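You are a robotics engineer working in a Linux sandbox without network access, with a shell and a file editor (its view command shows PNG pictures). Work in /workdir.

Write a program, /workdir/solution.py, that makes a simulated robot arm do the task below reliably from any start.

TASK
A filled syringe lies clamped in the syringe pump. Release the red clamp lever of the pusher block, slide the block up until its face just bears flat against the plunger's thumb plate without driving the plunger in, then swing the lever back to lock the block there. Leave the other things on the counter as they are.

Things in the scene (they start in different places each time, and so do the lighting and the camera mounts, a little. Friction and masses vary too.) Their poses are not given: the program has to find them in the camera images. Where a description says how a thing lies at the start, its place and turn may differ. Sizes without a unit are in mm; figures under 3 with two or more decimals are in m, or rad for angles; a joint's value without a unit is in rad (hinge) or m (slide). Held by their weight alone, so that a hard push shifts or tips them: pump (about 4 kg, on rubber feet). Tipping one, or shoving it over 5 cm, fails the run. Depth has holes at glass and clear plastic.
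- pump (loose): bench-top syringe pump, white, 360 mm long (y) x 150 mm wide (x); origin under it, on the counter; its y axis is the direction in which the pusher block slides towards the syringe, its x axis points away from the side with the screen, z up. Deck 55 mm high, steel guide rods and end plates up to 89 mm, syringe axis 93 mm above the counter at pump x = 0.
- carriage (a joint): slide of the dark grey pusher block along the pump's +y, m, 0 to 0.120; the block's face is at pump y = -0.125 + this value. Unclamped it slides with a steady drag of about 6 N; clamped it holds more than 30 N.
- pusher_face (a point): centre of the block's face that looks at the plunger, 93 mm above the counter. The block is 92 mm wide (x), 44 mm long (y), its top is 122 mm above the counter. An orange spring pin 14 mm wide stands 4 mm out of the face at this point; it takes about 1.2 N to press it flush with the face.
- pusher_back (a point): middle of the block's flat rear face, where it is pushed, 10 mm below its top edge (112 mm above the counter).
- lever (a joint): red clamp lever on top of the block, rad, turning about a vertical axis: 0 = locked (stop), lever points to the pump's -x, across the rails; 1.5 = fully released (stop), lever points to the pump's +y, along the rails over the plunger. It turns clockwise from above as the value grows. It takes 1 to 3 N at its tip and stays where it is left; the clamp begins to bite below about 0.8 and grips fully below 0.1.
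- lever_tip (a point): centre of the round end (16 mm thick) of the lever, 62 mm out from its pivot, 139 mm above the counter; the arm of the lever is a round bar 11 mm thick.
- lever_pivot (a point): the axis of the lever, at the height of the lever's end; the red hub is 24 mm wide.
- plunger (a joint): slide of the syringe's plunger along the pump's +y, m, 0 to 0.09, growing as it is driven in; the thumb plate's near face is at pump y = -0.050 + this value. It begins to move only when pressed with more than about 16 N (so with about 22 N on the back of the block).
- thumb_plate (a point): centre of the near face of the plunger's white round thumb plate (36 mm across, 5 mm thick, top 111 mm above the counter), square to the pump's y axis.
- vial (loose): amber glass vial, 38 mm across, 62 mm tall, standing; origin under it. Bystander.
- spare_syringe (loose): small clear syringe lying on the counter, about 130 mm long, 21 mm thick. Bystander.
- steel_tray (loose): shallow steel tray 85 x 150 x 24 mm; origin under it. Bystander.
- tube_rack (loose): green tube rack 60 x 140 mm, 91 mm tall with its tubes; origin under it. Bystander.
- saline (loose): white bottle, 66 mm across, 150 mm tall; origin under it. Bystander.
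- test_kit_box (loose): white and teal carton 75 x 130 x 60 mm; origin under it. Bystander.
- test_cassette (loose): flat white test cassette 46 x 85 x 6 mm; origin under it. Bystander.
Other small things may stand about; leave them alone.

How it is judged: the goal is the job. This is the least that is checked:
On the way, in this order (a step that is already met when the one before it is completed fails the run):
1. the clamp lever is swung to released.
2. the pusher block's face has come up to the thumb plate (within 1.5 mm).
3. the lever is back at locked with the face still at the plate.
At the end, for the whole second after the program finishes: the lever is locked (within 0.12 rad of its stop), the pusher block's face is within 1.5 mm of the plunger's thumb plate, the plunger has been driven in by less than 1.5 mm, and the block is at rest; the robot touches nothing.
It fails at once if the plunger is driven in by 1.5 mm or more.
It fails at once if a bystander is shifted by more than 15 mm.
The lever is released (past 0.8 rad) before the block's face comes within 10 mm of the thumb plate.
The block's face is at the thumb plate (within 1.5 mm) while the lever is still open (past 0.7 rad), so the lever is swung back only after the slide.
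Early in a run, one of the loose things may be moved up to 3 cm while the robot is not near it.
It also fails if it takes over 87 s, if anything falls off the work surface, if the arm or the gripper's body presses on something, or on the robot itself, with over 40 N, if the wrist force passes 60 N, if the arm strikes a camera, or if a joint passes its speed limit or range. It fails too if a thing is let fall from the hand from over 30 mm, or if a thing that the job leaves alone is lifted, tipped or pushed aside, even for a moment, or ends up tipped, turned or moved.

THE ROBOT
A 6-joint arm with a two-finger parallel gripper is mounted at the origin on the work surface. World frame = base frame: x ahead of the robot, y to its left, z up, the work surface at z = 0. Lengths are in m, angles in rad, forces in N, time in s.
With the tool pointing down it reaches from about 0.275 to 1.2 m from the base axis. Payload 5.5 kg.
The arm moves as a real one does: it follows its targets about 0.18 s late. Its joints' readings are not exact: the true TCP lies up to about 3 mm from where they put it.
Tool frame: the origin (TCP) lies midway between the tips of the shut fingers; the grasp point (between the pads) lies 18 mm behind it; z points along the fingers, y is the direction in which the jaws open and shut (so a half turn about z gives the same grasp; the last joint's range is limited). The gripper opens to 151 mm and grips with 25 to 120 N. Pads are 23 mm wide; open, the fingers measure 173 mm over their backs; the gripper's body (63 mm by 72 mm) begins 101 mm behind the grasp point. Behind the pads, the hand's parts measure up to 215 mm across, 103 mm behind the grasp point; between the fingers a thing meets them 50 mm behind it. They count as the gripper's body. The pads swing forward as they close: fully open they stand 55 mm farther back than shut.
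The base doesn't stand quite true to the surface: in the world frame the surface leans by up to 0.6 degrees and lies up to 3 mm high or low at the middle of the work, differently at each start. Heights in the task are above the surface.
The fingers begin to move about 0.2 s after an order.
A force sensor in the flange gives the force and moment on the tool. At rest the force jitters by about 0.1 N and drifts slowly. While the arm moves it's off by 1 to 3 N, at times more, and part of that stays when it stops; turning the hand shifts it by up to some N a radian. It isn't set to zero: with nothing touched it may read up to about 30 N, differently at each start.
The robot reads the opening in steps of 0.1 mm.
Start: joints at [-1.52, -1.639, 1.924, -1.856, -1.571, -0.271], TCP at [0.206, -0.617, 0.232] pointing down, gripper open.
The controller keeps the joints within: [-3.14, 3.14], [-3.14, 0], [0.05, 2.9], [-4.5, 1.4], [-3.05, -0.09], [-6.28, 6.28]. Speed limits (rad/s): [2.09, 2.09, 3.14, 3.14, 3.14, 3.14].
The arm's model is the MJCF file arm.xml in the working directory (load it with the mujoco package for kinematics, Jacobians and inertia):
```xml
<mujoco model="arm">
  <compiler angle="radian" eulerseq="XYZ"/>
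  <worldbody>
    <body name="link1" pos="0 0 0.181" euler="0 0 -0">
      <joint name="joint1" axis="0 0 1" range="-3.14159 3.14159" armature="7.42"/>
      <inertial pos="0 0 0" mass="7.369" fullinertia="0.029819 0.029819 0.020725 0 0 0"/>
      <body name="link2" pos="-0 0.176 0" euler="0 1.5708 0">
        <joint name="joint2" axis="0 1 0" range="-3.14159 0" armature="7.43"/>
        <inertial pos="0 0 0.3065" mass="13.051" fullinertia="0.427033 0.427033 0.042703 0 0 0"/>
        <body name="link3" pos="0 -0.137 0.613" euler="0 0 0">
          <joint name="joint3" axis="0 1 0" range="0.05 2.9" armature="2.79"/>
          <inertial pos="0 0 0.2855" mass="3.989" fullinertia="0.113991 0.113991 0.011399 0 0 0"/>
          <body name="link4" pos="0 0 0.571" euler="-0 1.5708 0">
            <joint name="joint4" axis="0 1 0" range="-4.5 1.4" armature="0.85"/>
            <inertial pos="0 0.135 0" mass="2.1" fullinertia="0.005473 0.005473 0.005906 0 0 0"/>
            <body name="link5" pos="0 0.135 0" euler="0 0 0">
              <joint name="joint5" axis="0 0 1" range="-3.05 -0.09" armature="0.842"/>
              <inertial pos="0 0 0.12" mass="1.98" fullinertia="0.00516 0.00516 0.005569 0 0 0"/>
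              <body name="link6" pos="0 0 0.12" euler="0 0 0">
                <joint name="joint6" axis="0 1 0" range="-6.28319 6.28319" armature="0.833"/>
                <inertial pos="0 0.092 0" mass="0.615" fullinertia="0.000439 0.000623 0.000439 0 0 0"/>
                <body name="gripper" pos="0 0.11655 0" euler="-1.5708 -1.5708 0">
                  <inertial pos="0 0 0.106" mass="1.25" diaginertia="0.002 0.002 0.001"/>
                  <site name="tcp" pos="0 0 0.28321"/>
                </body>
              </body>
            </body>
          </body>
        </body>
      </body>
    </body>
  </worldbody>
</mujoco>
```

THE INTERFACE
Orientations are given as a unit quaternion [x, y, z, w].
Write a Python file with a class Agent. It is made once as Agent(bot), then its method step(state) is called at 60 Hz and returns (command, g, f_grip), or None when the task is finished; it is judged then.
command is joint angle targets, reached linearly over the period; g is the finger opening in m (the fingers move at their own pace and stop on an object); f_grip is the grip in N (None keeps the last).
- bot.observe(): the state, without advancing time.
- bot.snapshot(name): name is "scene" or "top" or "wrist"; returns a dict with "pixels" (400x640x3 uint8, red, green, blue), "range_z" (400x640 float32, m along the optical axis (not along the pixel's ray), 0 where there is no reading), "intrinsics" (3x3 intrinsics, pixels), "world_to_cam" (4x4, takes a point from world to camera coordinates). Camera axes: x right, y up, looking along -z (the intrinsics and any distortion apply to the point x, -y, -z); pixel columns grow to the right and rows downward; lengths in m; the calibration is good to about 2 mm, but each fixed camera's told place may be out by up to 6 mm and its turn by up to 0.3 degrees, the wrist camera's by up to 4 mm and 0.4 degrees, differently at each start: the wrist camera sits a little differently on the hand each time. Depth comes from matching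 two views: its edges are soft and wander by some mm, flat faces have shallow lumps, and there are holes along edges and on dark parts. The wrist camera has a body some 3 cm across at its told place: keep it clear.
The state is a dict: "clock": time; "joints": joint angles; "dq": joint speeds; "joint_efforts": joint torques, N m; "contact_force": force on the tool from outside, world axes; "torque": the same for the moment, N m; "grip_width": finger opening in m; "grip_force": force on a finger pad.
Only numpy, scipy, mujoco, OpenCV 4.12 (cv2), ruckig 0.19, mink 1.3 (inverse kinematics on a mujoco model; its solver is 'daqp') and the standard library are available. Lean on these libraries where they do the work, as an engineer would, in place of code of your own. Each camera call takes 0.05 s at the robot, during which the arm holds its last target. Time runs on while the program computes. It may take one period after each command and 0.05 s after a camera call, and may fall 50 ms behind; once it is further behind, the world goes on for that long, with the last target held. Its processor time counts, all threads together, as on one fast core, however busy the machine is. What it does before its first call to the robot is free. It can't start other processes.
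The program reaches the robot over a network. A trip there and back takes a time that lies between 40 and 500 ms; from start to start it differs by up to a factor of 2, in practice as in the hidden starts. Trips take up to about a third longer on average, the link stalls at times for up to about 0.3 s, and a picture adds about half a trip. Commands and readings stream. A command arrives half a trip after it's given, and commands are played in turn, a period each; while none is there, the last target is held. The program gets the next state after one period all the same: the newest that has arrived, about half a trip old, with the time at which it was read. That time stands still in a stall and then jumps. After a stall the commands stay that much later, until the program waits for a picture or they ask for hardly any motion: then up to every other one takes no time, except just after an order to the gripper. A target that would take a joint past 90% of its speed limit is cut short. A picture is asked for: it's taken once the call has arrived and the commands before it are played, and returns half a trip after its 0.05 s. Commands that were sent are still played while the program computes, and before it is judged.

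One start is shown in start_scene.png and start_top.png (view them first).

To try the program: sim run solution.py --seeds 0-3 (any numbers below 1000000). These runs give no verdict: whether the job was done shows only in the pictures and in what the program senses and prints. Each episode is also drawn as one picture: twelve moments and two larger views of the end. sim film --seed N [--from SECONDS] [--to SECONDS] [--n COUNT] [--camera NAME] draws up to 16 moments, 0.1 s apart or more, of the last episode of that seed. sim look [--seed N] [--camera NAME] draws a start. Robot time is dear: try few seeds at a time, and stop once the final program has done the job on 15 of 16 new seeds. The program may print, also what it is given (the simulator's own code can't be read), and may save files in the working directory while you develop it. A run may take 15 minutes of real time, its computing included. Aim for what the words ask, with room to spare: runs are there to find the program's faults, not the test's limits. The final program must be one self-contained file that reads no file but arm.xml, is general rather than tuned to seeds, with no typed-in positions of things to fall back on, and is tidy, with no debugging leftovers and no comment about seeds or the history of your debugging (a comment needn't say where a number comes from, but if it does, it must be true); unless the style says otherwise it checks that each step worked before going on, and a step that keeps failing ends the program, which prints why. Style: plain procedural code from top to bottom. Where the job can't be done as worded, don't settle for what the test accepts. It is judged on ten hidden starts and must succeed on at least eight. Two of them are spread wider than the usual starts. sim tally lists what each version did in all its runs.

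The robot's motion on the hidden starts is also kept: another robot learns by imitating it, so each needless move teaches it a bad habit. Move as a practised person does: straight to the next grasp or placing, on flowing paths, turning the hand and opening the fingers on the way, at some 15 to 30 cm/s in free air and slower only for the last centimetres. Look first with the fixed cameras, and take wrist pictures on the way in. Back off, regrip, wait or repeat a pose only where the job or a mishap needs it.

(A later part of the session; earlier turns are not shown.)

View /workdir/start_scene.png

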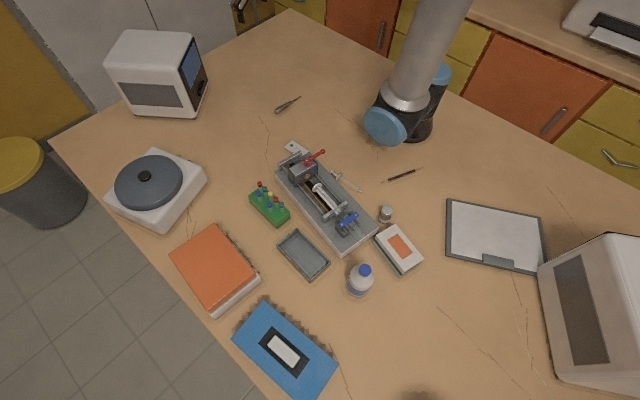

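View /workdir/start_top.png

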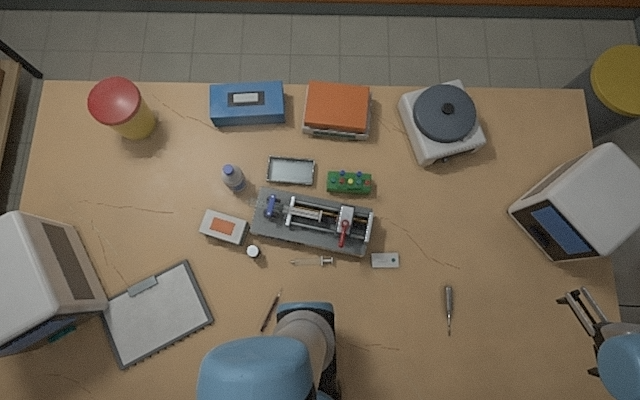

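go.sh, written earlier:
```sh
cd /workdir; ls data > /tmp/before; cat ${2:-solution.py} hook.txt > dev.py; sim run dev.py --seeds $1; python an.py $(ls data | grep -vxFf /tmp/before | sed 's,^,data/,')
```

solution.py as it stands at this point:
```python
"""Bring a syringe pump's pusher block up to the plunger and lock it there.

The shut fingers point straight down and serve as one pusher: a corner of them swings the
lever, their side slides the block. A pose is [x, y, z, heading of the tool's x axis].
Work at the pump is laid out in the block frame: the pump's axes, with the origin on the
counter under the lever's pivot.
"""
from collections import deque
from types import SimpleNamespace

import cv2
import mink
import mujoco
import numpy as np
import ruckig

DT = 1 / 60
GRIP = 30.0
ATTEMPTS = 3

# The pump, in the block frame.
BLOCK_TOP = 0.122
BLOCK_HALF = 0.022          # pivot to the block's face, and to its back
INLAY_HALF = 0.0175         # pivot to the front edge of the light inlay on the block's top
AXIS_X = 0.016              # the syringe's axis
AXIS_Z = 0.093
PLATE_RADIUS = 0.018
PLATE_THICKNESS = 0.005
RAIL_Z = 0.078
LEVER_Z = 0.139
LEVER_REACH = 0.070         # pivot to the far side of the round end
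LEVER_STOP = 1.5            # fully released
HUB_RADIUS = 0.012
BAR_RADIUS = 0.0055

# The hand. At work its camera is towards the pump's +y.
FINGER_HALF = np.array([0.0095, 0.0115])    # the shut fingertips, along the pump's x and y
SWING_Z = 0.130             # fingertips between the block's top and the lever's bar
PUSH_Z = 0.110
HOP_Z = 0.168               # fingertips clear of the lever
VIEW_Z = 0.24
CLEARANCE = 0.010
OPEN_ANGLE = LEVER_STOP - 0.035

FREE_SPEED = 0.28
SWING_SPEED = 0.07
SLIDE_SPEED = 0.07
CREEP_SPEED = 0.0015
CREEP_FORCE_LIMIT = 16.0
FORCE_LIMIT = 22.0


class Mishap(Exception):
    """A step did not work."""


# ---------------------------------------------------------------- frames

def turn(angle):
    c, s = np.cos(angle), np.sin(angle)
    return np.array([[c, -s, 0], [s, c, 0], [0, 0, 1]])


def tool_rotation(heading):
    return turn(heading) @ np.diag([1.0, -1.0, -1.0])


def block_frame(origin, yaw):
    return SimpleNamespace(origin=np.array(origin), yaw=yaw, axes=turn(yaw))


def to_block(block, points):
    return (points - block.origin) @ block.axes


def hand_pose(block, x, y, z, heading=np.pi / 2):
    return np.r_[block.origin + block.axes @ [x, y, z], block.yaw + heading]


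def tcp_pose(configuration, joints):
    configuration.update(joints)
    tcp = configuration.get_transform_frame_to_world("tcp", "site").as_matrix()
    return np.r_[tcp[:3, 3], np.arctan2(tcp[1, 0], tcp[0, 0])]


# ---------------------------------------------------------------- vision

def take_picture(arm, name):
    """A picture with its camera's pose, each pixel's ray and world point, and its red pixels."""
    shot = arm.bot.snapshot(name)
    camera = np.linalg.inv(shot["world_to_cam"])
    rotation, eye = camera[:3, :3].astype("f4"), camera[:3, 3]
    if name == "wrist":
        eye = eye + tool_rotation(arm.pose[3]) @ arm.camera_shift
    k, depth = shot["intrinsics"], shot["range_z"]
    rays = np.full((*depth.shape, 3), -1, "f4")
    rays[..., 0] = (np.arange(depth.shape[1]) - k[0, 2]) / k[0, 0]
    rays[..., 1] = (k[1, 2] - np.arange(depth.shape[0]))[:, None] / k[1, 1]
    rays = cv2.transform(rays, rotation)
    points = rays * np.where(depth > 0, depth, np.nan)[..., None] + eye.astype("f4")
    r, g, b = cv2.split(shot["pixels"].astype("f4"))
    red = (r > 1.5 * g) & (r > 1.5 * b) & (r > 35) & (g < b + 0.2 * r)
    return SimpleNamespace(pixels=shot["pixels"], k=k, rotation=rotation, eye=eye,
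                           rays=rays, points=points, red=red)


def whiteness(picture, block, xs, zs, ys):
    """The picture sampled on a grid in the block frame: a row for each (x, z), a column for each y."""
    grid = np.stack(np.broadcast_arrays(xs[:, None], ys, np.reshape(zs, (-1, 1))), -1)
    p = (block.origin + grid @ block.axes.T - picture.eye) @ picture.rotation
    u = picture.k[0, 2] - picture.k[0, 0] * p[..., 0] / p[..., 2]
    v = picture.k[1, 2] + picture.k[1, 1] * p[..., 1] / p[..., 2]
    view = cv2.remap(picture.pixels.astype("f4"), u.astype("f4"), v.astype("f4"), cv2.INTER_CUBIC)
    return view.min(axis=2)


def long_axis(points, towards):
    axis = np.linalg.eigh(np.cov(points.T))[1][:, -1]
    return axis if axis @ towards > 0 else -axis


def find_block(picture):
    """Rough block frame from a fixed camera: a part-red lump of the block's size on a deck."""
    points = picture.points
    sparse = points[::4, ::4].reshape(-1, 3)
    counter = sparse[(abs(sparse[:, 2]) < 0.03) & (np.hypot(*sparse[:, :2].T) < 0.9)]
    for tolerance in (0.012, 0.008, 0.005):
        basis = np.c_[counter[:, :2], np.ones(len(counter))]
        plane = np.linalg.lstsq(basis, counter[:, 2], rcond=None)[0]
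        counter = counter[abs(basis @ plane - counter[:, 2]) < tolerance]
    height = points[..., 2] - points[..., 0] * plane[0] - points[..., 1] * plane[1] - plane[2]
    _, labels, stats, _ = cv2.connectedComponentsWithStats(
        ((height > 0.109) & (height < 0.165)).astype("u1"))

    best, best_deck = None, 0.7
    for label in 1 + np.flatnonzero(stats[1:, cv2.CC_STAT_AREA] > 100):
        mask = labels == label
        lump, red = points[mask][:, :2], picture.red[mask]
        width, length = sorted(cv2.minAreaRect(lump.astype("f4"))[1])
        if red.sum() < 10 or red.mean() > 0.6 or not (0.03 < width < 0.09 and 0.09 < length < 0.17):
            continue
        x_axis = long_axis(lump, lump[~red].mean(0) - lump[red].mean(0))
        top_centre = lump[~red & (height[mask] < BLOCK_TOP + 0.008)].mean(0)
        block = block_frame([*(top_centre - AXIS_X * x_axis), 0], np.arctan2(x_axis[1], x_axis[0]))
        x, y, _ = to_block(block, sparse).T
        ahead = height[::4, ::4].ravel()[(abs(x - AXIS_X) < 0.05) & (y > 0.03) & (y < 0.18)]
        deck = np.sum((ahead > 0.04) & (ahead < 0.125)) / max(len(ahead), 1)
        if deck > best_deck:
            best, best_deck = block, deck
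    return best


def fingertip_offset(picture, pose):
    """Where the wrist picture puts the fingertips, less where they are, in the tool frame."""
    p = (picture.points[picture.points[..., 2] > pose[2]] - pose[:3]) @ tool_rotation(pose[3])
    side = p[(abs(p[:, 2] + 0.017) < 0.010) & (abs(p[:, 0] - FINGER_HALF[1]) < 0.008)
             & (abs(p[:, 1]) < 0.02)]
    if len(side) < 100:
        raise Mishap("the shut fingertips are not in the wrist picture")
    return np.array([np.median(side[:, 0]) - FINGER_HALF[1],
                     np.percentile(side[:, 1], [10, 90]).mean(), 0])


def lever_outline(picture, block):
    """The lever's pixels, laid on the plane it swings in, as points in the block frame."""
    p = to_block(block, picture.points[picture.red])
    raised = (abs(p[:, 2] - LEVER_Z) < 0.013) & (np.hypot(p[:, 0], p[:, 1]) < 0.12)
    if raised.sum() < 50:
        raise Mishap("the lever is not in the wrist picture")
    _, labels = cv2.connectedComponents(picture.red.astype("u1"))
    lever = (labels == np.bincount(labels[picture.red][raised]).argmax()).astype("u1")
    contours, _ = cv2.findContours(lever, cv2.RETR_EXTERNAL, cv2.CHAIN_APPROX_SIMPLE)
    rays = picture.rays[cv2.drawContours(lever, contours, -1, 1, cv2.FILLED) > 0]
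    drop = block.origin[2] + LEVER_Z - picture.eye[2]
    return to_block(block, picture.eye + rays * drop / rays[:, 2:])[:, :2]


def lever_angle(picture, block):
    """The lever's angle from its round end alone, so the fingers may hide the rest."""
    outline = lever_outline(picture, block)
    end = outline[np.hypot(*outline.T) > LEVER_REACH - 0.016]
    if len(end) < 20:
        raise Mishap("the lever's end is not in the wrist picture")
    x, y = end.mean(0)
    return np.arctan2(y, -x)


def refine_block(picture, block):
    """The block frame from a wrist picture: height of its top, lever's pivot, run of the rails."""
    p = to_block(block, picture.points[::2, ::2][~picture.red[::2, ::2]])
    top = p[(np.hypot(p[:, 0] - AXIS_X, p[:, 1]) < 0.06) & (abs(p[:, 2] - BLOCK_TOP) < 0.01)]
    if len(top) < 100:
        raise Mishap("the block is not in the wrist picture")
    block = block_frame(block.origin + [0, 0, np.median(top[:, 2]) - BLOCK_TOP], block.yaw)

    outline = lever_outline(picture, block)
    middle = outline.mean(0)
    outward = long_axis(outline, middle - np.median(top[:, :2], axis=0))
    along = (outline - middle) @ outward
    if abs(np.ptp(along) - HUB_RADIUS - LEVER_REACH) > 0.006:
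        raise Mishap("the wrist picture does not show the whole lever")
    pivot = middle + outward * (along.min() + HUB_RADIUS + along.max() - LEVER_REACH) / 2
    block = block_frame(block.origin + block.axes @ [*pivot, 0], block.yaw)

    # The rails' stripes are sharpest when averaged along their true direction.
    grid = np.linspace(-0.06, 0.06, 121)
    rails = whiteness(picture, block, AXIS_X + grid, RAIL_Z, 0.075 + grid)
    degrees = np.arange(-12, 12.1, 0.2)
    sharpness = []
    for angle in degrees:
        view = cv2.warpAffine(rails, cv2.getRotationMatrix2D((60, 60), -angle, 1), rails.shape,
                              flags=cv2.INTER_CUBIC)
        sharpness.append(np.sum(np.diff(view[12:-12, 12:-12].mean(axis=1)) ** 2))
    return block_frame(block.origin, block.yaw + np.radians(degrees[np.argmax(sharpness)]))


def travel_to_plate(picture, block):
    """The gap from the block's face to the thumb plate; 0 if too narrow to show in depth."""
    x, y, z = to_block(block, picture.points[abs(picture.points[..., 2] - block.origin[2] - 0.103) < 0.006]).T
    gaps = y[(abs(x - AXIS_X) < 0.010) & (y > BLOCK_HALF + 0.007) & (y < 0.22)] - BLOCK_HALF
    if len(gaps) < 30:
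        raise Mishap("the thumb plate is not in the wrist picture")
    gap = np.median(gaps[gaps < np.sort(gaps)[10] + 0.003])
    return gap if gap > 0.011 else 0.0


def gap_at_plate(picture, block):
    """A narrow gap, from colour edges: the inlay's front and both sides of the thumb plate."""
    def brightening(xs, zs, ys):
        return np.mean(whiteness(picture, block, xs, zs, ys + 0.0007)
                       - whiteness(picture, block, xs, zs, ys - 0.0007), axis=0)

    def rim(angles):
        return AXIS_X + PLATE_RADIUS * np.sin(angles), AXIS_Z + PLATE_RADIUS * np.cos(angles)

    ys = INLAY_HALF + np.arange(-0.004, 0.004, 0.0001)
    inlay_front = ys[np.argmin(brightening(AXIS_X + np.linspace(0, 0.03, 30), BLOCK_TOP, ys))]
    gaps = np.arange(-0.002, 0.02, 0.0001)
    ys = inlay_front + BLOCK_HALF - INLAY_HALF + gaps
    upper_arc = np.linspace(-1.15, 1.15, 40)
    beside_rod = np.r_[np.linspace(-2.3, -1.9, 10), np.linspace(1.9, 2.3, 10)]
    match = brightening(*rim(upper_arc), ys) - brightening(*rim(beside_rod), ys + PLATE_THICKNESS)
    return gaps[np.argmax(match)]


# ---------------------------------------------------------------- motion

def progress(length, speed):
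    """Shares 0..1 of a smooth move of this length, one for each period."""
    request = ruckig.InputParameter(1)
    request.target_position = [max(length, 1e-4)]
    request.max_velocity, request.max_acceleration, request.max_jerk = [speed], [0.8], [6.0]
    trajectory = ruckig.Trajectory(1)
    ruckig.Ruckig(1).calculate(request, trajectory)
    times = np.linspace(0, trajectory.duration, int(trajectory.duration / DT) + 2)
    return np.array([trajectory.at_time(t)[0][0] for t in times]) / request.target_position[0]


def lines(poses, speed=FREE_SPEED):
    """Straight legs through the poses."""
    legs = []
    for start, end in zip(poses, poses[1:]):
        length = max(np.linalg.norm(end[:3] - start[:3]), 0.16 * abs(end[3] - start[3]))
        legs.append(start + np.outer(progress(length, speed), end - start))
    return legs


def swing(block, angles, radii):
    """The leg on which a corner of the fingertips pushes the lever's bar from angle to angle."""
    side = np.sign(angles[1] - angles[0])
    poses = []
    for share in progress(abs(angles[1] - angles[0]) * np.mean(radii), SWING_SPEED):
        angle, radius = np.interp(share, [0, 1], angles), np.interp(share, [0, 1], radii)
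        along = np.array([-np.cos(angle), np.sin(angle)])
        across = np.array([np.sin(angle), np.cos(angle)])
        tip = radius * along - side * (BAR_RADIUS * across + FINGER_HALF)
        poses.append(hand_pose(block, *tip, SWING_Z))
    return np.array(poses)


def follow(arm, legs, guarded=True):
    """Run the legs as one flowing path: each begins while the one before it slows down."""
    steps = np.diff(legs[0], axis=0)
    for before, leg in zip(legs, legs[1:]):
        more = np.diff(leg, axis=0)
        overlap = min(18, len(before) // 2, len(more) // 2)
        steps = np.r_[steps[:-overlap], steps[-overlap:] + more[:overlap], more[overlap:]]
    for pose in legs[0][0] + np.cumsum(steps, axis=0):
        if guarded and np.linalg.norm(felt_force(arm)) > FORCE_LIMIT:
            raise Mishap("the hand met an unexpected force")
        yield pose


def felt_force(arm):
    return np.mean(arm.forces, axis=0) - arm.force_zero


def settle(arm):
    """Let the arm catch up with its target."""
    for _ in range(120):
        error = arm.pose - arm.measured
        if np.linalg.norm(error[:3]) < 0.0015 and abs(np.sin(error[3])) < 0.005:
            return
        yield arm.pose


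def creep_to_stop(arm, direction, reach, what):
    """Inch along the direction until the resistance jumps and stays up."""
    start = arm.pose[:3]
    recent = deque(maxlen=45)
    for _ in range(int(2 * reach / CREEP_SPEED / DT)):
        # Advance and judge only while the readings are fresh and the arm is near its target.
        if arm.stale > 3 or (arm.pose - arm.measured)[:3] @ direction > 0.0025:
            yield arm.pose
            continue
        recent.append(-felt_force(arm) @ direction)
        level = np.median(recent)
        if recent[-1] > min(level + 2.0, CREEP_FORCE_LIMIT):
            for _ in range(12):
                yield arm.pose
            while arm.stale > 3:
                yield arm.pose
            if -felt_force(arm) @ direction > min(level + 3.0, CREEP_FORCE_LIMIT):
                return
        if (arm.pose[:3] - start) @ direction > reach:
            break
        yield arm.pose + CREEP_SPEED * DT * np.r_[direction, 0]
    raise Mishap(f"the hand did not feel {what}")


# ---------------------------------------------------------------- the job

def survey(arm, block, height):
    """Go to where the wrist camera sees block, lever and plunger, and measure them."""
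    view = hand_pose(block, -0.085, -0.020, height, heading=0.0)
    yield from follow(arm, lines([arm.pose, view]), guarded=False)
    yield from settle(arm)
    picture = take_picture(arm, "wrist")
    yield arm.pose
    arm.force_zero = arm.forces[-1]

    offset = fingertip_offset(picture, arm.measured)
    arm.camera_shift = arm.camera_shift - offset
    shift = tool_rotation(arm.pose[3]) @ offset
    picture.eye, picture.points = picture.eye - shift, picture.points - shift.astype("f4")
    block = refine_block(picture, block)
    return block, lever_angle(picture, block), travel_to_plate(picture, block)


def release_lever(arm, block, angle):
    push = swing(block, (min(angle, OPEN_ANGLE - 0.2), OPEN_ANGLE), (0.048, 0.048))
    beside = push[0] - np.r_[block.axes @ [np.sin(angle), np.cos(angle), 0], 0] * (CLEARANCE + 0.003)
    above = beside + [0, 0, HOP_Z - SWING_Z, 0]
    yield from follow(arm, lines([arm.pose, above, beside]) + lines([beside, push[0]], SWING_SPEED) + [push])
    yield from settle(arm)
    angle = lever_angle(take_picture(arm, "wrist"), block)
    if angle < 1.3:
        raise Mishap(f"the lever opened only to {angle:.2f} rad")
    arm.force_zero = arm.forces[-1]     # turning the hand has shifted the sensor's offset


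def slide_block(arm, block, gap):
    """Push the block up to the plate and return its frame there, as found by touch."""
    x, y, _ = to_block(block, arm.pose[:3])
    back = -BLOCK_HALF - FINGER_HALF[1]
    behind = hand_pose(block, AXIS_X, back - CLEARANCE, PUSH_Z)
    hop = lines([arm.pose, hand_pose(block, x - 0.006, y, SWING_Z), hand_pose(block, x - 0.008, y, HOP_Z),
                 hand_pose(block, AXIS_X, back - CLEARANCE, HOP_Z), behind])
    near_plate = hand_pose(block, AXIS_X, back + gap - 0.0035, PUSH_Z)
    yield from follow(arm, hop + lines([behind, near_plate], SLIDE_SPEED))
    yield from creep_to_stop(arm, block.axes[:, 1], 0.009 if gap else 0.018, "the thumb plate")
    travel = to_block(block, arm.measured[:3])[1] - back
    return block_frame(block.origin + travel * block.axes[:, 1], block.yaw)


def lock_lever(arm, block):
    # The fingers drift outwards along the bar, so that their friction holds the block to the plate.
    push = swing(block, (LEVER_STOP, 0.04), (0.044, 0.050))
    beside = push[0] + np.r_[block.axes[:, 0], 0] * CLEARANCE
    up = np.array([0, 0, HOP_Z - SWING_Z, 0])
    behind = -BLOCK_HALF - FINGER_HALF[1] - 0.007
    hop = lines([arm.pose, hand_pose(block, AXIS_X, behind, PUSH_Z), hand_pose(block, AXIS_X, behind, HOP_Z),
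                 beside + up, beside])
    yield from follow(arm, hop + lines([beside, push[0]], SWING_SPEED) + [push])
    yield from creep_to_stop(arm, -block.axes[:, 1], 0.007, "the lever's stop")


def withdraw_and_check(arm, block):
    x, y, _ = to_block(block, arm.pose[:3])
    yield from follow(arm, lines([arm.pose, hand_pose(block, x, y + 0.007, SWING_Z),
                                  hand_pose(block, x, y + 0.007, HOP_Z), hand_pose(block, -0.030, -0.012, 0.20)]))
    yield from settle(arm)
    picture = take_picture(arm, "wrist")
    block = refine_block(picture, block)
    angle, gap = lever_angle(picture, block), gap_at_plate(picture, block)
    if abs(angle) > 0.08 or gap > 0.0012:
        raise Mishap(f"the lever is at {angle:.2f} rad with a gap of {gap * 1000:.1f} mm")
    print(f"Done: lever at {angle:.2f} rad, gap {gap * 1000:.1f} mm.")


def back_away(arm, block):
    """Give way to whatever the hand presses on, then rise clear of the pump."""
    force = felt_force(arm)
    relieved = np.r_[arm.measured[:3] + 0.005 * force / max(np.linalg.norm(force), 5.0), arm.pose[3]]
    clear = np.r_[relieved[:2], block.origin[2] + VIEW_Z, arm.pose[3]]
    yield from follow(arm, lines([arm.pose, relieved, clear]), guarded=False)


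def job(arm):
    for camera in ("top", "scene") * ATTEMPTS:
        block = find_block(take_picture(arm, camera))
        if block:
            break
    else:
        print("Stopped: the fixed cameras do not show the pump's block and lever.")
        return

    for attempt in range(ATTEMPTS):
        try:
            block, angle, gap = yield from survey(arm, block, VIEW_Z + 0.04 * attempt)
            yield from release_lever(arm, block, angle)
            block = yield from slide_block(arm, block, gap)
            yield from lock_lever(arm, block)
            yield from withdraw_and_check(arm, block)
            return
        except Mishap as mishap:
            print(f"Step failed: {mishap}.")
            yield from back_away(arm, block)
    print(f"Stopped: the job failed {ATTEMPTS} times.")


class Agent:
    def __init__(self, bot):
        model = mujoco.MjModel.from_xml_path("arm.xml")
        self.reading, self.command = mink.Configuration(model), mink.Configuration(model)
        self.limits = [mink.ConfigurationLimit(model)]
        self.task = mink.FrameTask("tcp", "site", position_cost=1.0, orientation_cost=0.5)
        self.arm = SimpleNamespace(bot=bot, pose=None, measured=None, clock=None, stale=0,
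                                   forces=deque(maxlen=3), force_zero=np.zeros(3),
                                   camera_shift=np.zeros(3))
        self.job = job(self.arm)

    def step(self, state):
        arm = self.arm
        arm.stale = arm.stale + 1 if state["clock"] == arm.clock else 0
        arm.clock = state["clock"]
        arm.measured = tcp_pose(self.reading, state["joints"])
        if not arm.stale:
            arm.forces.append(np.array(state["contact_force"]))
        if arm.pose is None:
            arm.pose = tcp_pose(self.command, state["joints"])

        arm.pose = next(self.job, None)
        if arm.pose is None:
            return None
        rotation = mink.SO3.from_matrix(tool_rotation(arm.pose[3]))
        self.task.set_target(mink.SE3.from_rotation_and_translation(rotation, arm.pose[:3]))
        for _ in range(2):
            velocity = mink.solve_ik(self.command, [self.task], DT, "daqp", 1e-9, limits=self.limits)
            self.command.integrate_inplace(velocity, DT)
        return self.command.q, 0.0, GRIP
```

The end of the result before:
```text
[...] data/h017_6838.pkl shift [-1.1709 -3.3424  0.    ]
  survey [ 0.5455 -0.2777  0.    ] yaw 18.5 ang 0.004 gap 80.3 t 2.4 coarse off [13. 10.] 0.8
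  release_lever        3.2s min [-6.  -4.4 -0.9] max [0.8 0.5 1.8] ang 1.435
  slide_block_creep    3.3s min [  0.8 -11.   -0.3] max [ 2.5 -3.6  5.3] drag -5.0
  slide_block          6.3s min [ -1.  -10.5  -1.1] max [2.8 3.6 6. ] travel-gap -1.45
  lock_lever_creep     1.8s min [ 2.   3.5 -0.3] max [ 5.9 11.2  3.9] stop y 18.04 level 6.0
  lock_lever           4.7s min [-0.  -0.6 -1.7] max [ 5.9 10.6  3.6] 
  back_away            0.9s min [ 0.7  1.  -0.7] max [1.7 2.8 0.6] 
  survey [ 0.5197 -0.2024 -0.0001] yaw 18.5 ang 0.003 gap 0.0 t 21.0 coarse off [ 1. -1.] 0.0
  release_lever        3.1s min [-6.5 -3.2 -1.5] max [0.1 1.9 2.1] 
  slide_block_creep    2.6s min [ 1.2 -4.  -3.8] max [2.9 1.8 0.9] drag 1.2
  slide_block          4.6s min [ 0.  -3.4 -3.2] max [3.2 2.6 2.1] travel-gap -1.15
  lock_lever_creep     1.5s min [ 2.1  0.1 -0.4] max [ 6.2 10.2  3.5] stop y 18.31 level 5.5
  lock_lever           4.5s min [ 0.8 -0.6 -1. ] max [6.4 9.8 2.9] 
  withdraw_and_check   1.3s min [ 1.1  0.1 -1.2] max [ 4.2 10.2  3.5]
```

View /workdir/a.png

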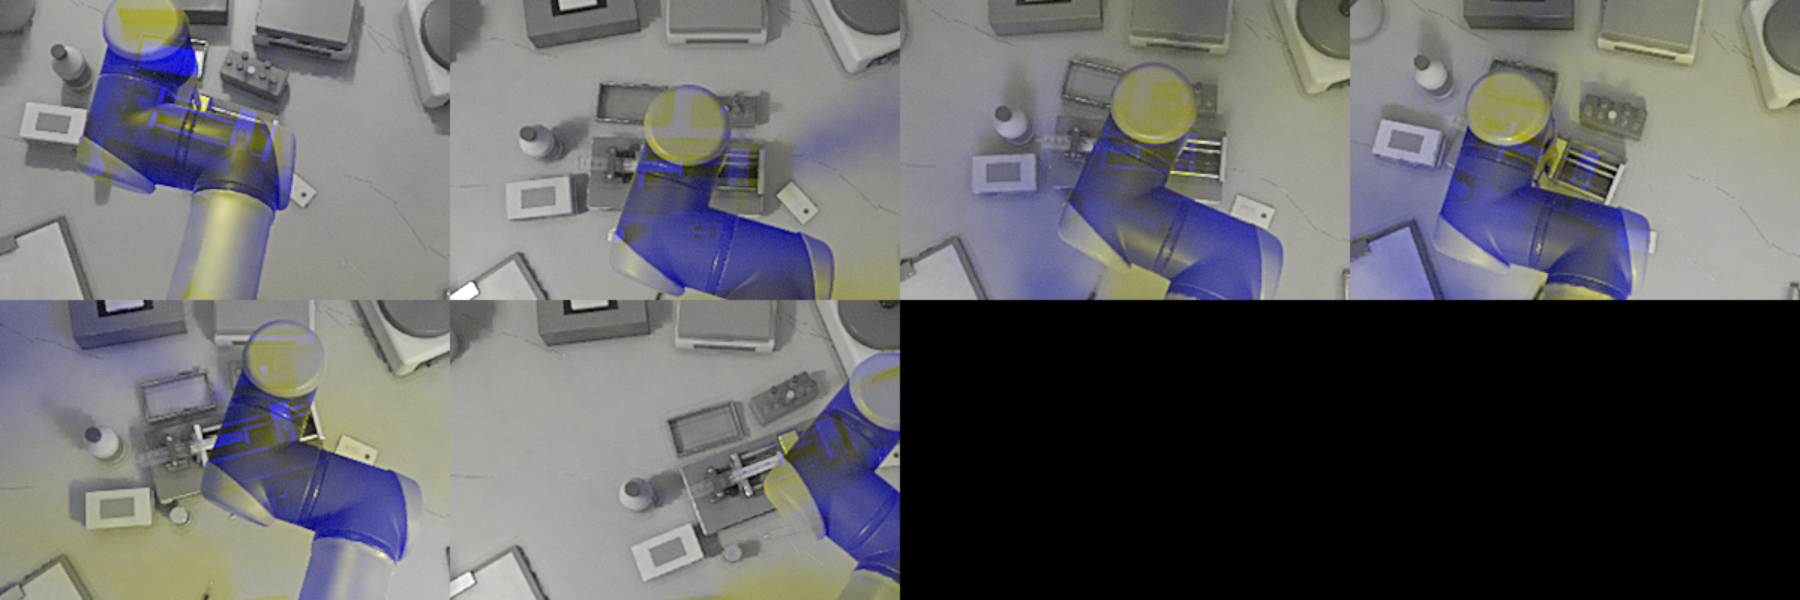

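```bash
cd /workdir; python - <<'E'
s=open('solution.py').read()
def rep(a,b):
    global s
    assert a in s,a
    s=s.replace(a,b)
rep("INLAY_HALF = 0.0175","INLAY_HALF = 0.018 ")
rep("OPEN_ANGLE = LEVER_STOP - 0.035\n","")
rep("(min(angle, OPEN_ANGLE - 0.2), OPEN_ANGLE)","(angle, LEVER_STOP)")
rep("def release_lever(arm, block, angle):\n","def release_lever(arm, block, angle):\n    angle = min(angle, LEVER_STOP - 0.1)\n")
rep("angle < 1.3","angle < 1.35")
rep("gap > 0.0012","gap > 0.001")
rep("back + gap - 0.0035","back + gap - 0.003")
rep("""    yield from creep_to_stop(arm, block.axes[:, 1], 0.009 if gap else 0.018, "the thumb plate")
""","""    if not gap:
        yield from creep_to_stop(arm, block.axes[:, 1], 0.008, "the block's back")
    yield from creep_to_stop(arm, block.axes[:, 1], 0.007 if gap else 0.014, "the thumb plate")
""")
open('solution.py','w').write(s)
s+='''
_fb=find_block
def find_block(p):
    b=_fb(p);sg=1 if int(b.origin[0]*1000)%2 else -1
    return block_frame(b.origin+b.axes@[sg*.03,-sg*.015,0],b.yaw+sg*.08)
_cs=creep_to_stop;_n=[0];_cnt=[0]
def creep_to_stop(arm,d,r,w):
    _cnt[0]+=1
    if _cnt[0]==1:
        yield from settle(arm);return
    yield from _cs(arm,d,r,w)
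'''
open('inj.py','w').write(s.replace("back + gap - 0.003","back + gap - (0.003 if _cnt[0] else 0.005)"))
E
bash go.sh 10-11 inj.py
```

```text
seed 10: ran (36.18 s)
  peaks (forces smoothed over 0.04 s; joint_speed as a share of its limit): {'wrist_N': 13.06, 'joint_speed': 0.55}
  printed:
    Step failed: the lever is at -0.00 rad with a gap of 4.1 mm.
    Done: lever at -0.00 rad, gap 0.1 mm.
    /workdir/data/h018_10974.pkl
seed 11: ran (37.34 s)
  peaks (forces smoothed over 0.04 s; joint_speed as a share of its limit): {'wrist_N': 11.76, 'joint_speed': 0.55}
  printed:
    Step failed: the lever is at -0.01 rad with a gap of 4.8 mm.
    Done: lever at -0.01 rad, gap -0.4 mm.
    /workdir/data/h019_10975.pkl
seed 10 drawn, picture: /workdir/pics/film_20_10.png
seed 11 drawn, picture: /workdir/pics/film_20_11.png
2 run
data/h018_10974.pkl shift [1.8197 1.3021 0.    ]
  survey [ 0.4936 -0.2129 -0.0015] yaw -14.7 ang -0.008 gap 65.6 t 2.6 coarse off [-27.  22.] -2.6
  release_lever        3.4s min [-1.1 -3.1 -0.9] max [3.3 1.4 2.4] ang 1.470
  slide_block_creep    0.3s min [ 0.  -6.2 -1.3] max [2.9 1.2 5.3] drag -5.6
  slide_block          3.1s min [ -0.8 -11.6  -1.2] max [4.1 2.4 6.7] travel-gap -6.33
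  lock_lever_creep     1.6s min [ 2.7  0.2 -0.5] max [ 7.5 10.2  3. ] stop y 18.05 level 5.2
  lock_lever           4.5s min [ 1.3 -1.5 -1.7] max [7.5 9.7 2.8] 
  back_away            0.9s min [ 1.7  0.  -1.8] max [3.8 1.3 1.2] 
  survey [ 0.5081 -0.154  -0.0019] yaw -14.1 ang 0.005 gap 0.0 t 17.8 coarse off [ 1. -1.] -0.6
  release_lever        3.1s min [-1.4 -2.7 -0.9] max [2.5 1.4 2.2] 
  slide_block_creep    1.8s min [ 2.4 -6.  -2.3] max [3.4 0.9 0.4] drag 0.3
  slide_block_creep    3.7s min [  2.3 -11.7  -4.7] max [ 3.6  1.4 -0.2] drag -6.2
  slide_block          7.5s min [  0.  -11.4  -4.2] max [3.9 1.9 1.7] travel-gap 3.10
  lock_lever_creep     1.7s min [ 2.7 -0.  -0.5] max [7.1 9.2 2.3] stop y 18.03 level 4.7
  lock_lever           4.6s min [ 1.5 -1.9 -1.9] max [7.3 8.9 2.1] 
  withdraw_and_check   1.3s min [ 1.8 -0.7 -1.5] max [4.4 9.2 2.3] 
data/h019_10975.pkl shift [ 2.4313 -3.1562  0.    ]
  survey [ 0.4605 -0.1658 -0.0029] yaw -19.1 ang -0.007 gap 107.4 t 2.7 coarse off [-34.  18.] -6.0
  release_lever        3.4s min [-3.3 -0.8 -1.8] max [1.3 3.3 2.1] ang 1.467
  slide_block_creep    0.2s min [ 1.7 -5.1 -0.1] max [3.1 2.1 4.3] drag -4.3
  slide_block          3.6s min [ -0.7 -10.5  -2.5] max [3.2 3.2 6.1] travel-gap -6.24
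  lock_lever_creep     1.1s min [ 1.5  1.4 -1.2] max [ 6.3 10.7  0.2] stop y 18.74 level 6.2
  lock_lever           4.0s min [ 1.3 -0.6 -2.3] max [ 6.5 10.5  1.2] 
  back_away            0.9s min [ 1.6  0.6 -1.9] max [2.7 2.4 0.2] 
  survey [ 0.4939 -0.0697 -0.0033] yaw -19.1 ang -0.009 gap 0.0 t 17.9 coarse off [-0. -0.] 0.0
  release_lever        3.3s min [-6.1 -1.3 -1. ] max [0.5 3.2 2.3] 
  slide_block_creep    2.5s min [ 1.1 -6.7 -0.9] max [2.1 1.2 0.3] drag 0.4
  slide_block_creep    3.9s min [  0.8 -12.1  -1.5] max [2.2 0.6 0.5] drag -6.9
  slide_block          8.5s min [ -0.7 -11.7  -2. ] max [3.1 2.1 1.9] travel-gap 4.84
  lock_lever_creep     1.5s min [ 1.6  0.  -0.2] max [5.7 9.2 1.9] stop y 18.08 level 4.7
  lock_lever           4.4s min [ 0.8 -1.6 -1.6] max [6.6 8.8 2. ] 
  withdraw_and_check   1.5s min [ 0.8 -0.1 -1.6] max [4.2 9.2 1.9]
```

```bash
cd /workdir; python - <<'E'
s=open('solution.py').read()
def rep(a,b):
    global s
    assert a in s,a
    s=s.replace(a,b)
rep("""    x, y, z = to_block(block, picture.points[abs(picture.points[..., 2] - block.origin[2] - 0.103) < 0.006]).T
""","""    above_axis = abs(picture.points[..., 2] - block.origin[2] - AXIS_Z - 0.010) < 0.006
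    x, y, _ = to_block(block, picture.points[above_axis]).T
""")
rep("""def release_lever(arm, block, angle):
""","""def release_lever(arm, block, angle):
    \"\"\"Come down beside the lever, swing it open and see that it is.\"\"\"
""")
rep("""def lock_lever(arm, block):
""","""def lock_lever(arm, block):
    \"\"\"Hop to the lever's other side and swing it back until its stop is felt.\"\"\"
""")
rep("""def withdraw_and_check(arm, block):
""","""def withdraw_and_check(arm, block):
    \"\"\"Lift the hand away and see that the lever is locked with the block at the plate.\"\"\"
""")
rep("""    yield arm.pose
    arm.force_zero = arm.forces[-1]

""","""    yield arm.pose      # one period brings in the readings that go with the picture
    arm.force_zero = arm.forces[-1]

    # The fingertips' known place in the hand corrects the wrist camera's told place.
""")
open('solution.py','w').write(s)
E
sed -n '/^# -* the job/,$p' solution.py; sim run solution.py --seeds 100-107
```

```text
# ---------------------------------------------------------------- the job

def survey(arm, block, height):
    """Go to where the wrist camera sees block, lever and plunger, and measure them."""
    view = hand_pose(block, -0.085, -0.020, height, heading=0.0)
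    yield from follow(arm, lines([arm.pose, view]), guarded=False)
    yield from settle(arm)
    picture = take_picture(arm, "wrist")
    yield arm.pose      # one period brings in the readings that go with the picture
    arm.force_zero = arm.forces[-1]

    # The fingertips' known place in the hand corrects the wrist camera's told place.
    offset = fingertip_offset(picture, arm.measured)
    arm.camera_shift = arm.camera_shift - offset
    shift = tool_rotation(arm.pose[3]) @ offset
    picture.eye, picture.points = picture.eye - shift, picture.points - shift.astype("f4")
    block = refine_block(picture, block)
    return block, lever_angle(picture, block), travel_to_plate(picture, block)


def release_lever(arm, block, angle):
    """Come down beside the lever, swing it open and see that it is."""
    angle = min(angle, LEVER_STOP - 0.1)
    push = swing(block, (angle, LEVER_STOP), (0.048, 0.048))
    beside = push[0] - np.r_[block.axes @ [np.sin(angle), np.cos(angle), 0], 0] * (CLEARANCE + 0.003)
    above = beside + [0, 0, HOP_Z - SWING_Z, 0]
    yield from follow(arm, lines([arm.pose, above, beside]) + lines([beside, push[0]], SWING_SPEED) + [push])
    yield from settle(arm)
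    angle = lever_angle(take_picture(arm, "wrist"), block)
    if angle < 1.35:
        raise Mishap(f"the lever opened only to {angle:.2f} rad")
    arm.force_zero = arm.forces[-1]     # turning the hand has shifted the sensor's offset


def slide_block(arm, block, gap):
    """Push the block up to the plate and return its frame there, as found by touch."""
    x, y, _ = to_block(block, arm.pose[:3])
    back = -BLOCK_HALF - FINGER_HALF[1]
    behind = hand_pose(block, AXIS_X, back - CLEARANCE, PUSH_Z)
    hop = lines([arm.pose, hand_pose(block, x - 0.006, y, SWING_Z), hand_pose(block, x - 0.008, y, HOP_Z),
                 hand_pose(block, AXIS_X, back - CLEARANCE, HOP_Z), behind])
    near_plate = hand_pose(block, AXIS_X, back + gap - 0.003, PUSH_Z)
    yield from follow(arm, hop + lines([behind, near_plate], SLIDE_SPEED))
    if not gap:
        yield from creep_to_stop(arm, block.axes[:, 1], 0.008, "the block's back")
    yield from creep_to_stop(arm, block.axes[:, 1], 0.007 if gap else 0.014, "the thumb plate")
    travel = to_block(block, arm.measured[:3])[1] - back
    return block_frame(block.origin + travel * block.axes[:, 1], block.yaw)


def lock_lever(arm, block):
    """Hop to the lever's other side and swing it back until its stop is felt."""
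    # The fingers drift outwards along the bar, so that their friction holds the block to the plate.
    push = swing(block, (LEVER_STOP, 0.04), (0.044, 0.050))
    beside = push[0] + np.r_[block.axes[:, 0], 0] * CLEARANCE
    up = np.array([0, 0, HOP_Z - SWING_Z, 0])
    behind = -BLOCK_HALF - FINGER_HALF[1] - 0.007
    hop = lines([arm.pose, hand_pose(block, AXIS_X, behind, PUSH_Z), hand_pose(block, AXIS_X, behind, HOP_Z),
                 beside + up, beside])
    yield from follow(arm, hop + lines([beside, push[0]], SWING_SPEED) + [push])
    yield from creep_to_stop(arm, -block.axes[:, 1], 0.007, "the lever's stop")


def withdraw_and_check(arm, block):
    """Lift the hand away and see that the lever is locked with the block at the plate."""
    x, y, _ = to_block(block, arm.pose[:3])
    yield from follow(arm, lines([arm.pose, hand_pose(block, x, y + 0.007, SWING_Z),
                                  hand_pose(block, x, y + 0.007, HOP_Z), hand_pose(block, -0.030, -0.012, 0.20)]))
    yield from settle(arm)
    picture = take_picture(arm, "wrist")
    block = refine_block(picture, block)
    angle, gap = lever_angle(picture, block), gap_at_plate(picture, block)
    if abs(angle) > 0.08 or gap > 0.001:
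        raise Mishap(f"the lever is at {angle:.2f} rad with a gap of {gap * 1000:.1f} mm")
    print(f"Done: lever at {angle:.2f} rad, gap {gap * 1000:.1f} mm.")


def back_away(arm, block):
    """Give way to whatever the hand presses on, then rise clear of the pump."""
    force = felt_force(arm)
    relieved = np.r_[arm.measured[:3] + 0.005 * force / max(np.linalg.norm(force), 5.0), arm.pose[3]]
    clear = np.r_[relieved[:2], block.origin[2] + VIEW_Z, arm.pose[3]]
    yield from follow(arm, lines([arm.pose, relieved, clear]), guarded=False)


def job(arm):
    for camera in ("top", "scene") * ATTEMPTS:
        block = find_block(take_picture(arm, camera))
        if block:
            break
    else:
        print("Stopped: the fixed cameras do not show the pump's block and lever.")
        return

    for attempt in range(ATTEMPTS):
        try:
            block, angle, gap = yield from survey(arm, block, VIEW_Z + 0.04 * attempt)
            yield from release_lever(arm, block, angle)
            block = yield from slide_block(arm, block, gap)
            yield from lock_lever(arm, block)
            yield from withdraw_and_check(arm, block)
            return
        except Mishap as mishap:
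            print(f"Step failed: {mishap}.")
            yield from back_away(arm, block)
    print(f"Stopped: the job failed {ATTEMPTS} times.")


class Agent:
    def __init__(self, bot):
        model = mujoco.MjModel.from_xml_path("arm.xml")
        self.reading, self.command = mink.Configuration(model), mink.Configuration(model)
        self.limits = [mink.ConfigurationLimit(model)]
        self.task = mink.FrameTask("tcp", "site", position_cost=1.0, orientation_cost=0.5)
        self.arm = SimpleNamespace(bot=bot, pose=None, measured=None, clock=None, stale=0,
                                   forces=deque(maxlen=3), force_zero=np.zeros(3),
                                   camera_shift=np.zeros(3))
        self.job = job(self.arm)

    def step(self, state):
        arm = self.arm
        arm.stale = arm.stale + 1 if state["clock"] == arm.clock else 0
        arm.clock = state["clock"]
        arm.measured = tcp_pose(self.reading, state["joints"])
        if not arm.stale:
            arm.forces.append(np.array(state["contact_force"]))
        if arm.pose is None:
            arm.pose = tcp_pose(self.command, state["joints"])

        arm.pose = next(self.job, None)
        if arm.pose is None:
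            return None
        rotation = mink.SO3.from_matrix(tool_rotation(arm.pose[3]))
        self.task.set_target(mink.SE3.from_rotation_and_translation(rotation, arm.pose[:3]))
        for _ in range(2):
            velocity = mink.solve_ik(self.command, [self.task], DT, "daqp", 1e-9, limits=self.limits)
            self.command.integrate_inplace(velocity, DT)
        return self.command.q, 0.0, GRIP
seed 100: ran (20.88 s)
  peaks (forces smoothed over 0.04 s; joint_speed as a share of its limit): {'wrist_N': 12.81, 'joint_speed': 0.54}
  printed:
    Done: lever at -0.00 rad, gap 0.1 mm.
seed 101: ran (20.26 s)
  peaks (forces smoothed over 0.04 s; joint_speed as a share of its limit): {'wrist_N': 13.12, 'joint_speed': 0.54}
  printed:
    Done: lever at -0.00 rad, gap -0.1 mm.
seed 102: ran (19.47 s)
  peaks (forces smoothed over 0.04 s; joint_speed as a share of its limit): {'wrist_N': 12.53, 'joint_speed': 0.54}
  printed:
    Done: lever at -0.01 rad, gap 0.0 mm.
seed 103: ran (19.31 s)
  peaks (forces smoothed over 0.04 s; joint_speed as a share of its limit): {'wrist_N': 12.25, 'joint_speed': 0.54}
  printed:
    Done: lever at 0.00 rad, gap 0.0 mm.
seed 104: ran (19.6 s)
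  peaks (forces smoothed over 0.04 s; joint_speed as a share of its limit): {'wrist_N': 13.11, 'joint_speed': 0.55}
  printed:
    Done: lever at -0.01 rad, gap 0.1 mm.
seed 105: ran (19.28 s)
  peaks (forces smoothed over 0.04 s; joint_speed as a share of its limit): {'wrist_N': 12.51, 'joint_speed': 0.55}
  printed:
    Done: lever at -0.00 rad, gap -0.2 mm.
seed 106: ran (19.07 s)
  peaks (forces smoothed over 0.04 s; joint_speed as a share of its limit): {'wrist_N': 12.3, 'joint_speed': 0.55}
  printed:
    Done: lever at 0.00 rad, gap -0.3 mm.
seed 107: ran (19.08 s)
  peaks (forces smoothed over 0.04 s; joint_speed as a share of its limit): {'wrist_N': 11.92, 'joint_speed': 0.53}
  printed:
    Done: lever at -0.00 rad, gap 0.2 mm.
seed 100 drawn, picture: /workdir/pics/film_28_100.png
seed 101 drawn, picture: /workdir/pics/film_28_101.png
seed 102 drawn, picture: /workdir/pics/film_28_102.png
seed 103 drawn, picture: /workdir/pics/film_28_103.png
seed 104 drawn, picture: /workdir/pics/film_28_104.png
seed 105 drawn, picture: /workdir/pics/film_28_105.png
seed 106 drawn, picture: /workdir/pics/film_28_106.png
seed 107 drawn, picture: /workdir/pics/film_28_107.png
8 run
```

```bash
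cd /workdir; sim run solution.py --seeds 108-115 | grep -v drawn; sim tally; python - <<'E'
import cv2,glob,numpy as np
r=[cv2.imread(sorted(glob.glob(f'pics/film_*_{s}.png'))[-1])[675:1000,100:500] for s in range(100,116)]
cv2.imwrite('a.png',np.vstack([np.hstack(r[i:i+4]) for i in range(0,16,4)]))
E
sim film --seed 110 --from 3 --to 18 --n 16 --camera wrist
```

View /workdir/a.png

```text
seed 108: ran (19.37 s)
  peaks (forces smoothed over 0.04 s; joint_speed as a share of its limit): {'wrist_N': 12.68, 'joint_speed': 0.55}
  printed:
    Done: lever at 0.00 rad, gap 0.5 mm.
seed 109: ran (20.5 s)
  peaks (forces smoothed over 0.04 s; joint_speed as a share of its limit): {'wrist_N': 11.82, 'joint_speed': 0.54}
  printed:
    Done: lever at -0.01 rad, gap -0.3 mm.
seed 110: ran (20.75 s)
  peaks (forces smoothed over 0.04 s; joint_speed as a share of its limit): {'wrist_N': 12.49, 'joint_speed': 0.54}
  printed:
    Done: lever at -0.04 rad, gap 0.0 mm.
seed 111: ran (18.27 s)
  peaks (forces smoothed over 0.04 s; joint_speed as a share of its limit): {'wrist_N': 12.37, 'joint_speed': 0.54}
  printed:
    Done: lever at -0.02 rad, gap -0.3 mm.
seed 112: ran (18.71 s)
  peaks (forces smoothed over 0.04 s; joint_speed as a share of its limit): {'wrist_N': 12.29, 'joint_speed': 0.56}
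  printed:
    Done: lever at -0.01 rad, gap -0.7 mm.
seed 113: ran (20.18 s)
  peaks (forces smoothed over 0.04 s; joint_speed as a share of its limit): {'wrist_N': 12.39, 'joint_speed': 0.55}
  printed:
    Done: lever at -0.00 rad, gap 0.4 mm.
seed 114: ran (18.09 s)
  peaks (forces smoothed over 0.04 s; joint_speed as a share of its limit): {'wrist_N': 11.76, 'joint_speed': 0.54}
  printed:
    Done: lever at 0.01 rad, gap -0.1 mm.
seed 115: ran (18.77 s)
  peaks (forces smoothed over 0.04 s; joint_speed as a share of its limit): {'wrist_N': 12.21, 'joint_speed': 0.54}
  printed:
    Done: lever at -0.01 rad, gap 0.5 mm.
8 run
version 1, grab.py: 6 runs, on seeds 0-5; peak wrist force 0 N, highest fall 0 mm, largest shift of a thing to be left alone 0 mm
version 2, e1.py: 1 runs, on seeds 0; peak wrist force 1 N, highest fall 0 mm, largest shift of a thing to be left alone 0 mm
version 3, e2.py: 1 runs, on seeds 0; peak wrist force 23 N, highest fall 0 mm, largest shift of a thing to be left alone 0 mm
version 4, dev.py: 4 runs, on seeds 0-3; peak wrist force 14 N, highest fall 0 mm, largest shift of a thing to be left alone 0 mm
version 5, dev.py: 6 runs, on seeds 4-9; peak wrist force 14 N, highest fall 0 mm, largest shift of a thing to be left alone 0 mm
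version 6, dev.py: 2 runs, on seeds 10-11; peak wrist force 13 N, highest fall 0 mm, largest shift of a thing to be left alone 0 mm
version 7, solution.py as it stands: 16 runs, on seeds 100-115; peak wrist force 13 N, highest fall 0 mm, largest shift of a thing to be left alone 0 mm
picture: /workdir/pics/part_0_110.png
```

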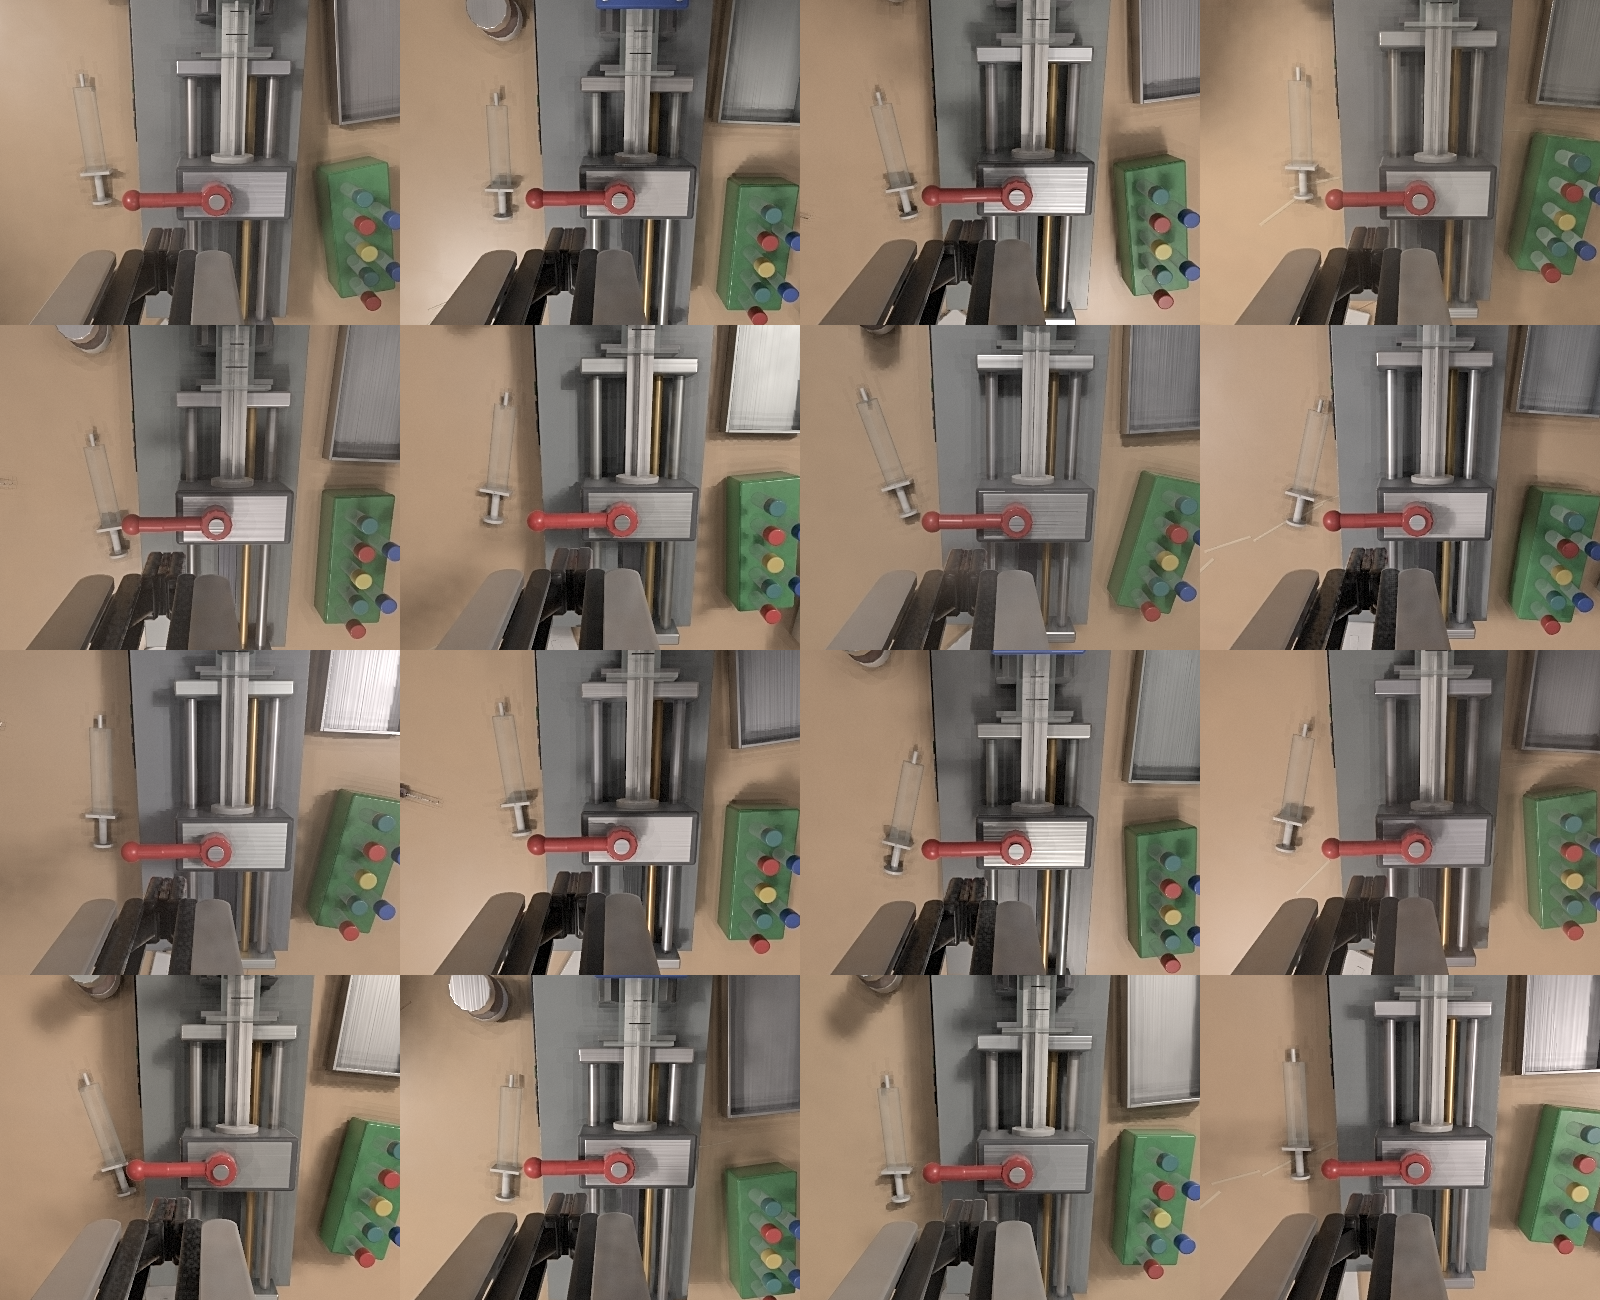

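```bash
cd /workdir; rm -rf data __pycache__ a.png b.png c.png an.py base.py dev.py e1.py e2.py go.sh grab.py hook.txt inj.py off.py u.py v.py w.py; ls
```

```text
arm.xml
pics
solution.py
start_scene.png
start_top.png
```

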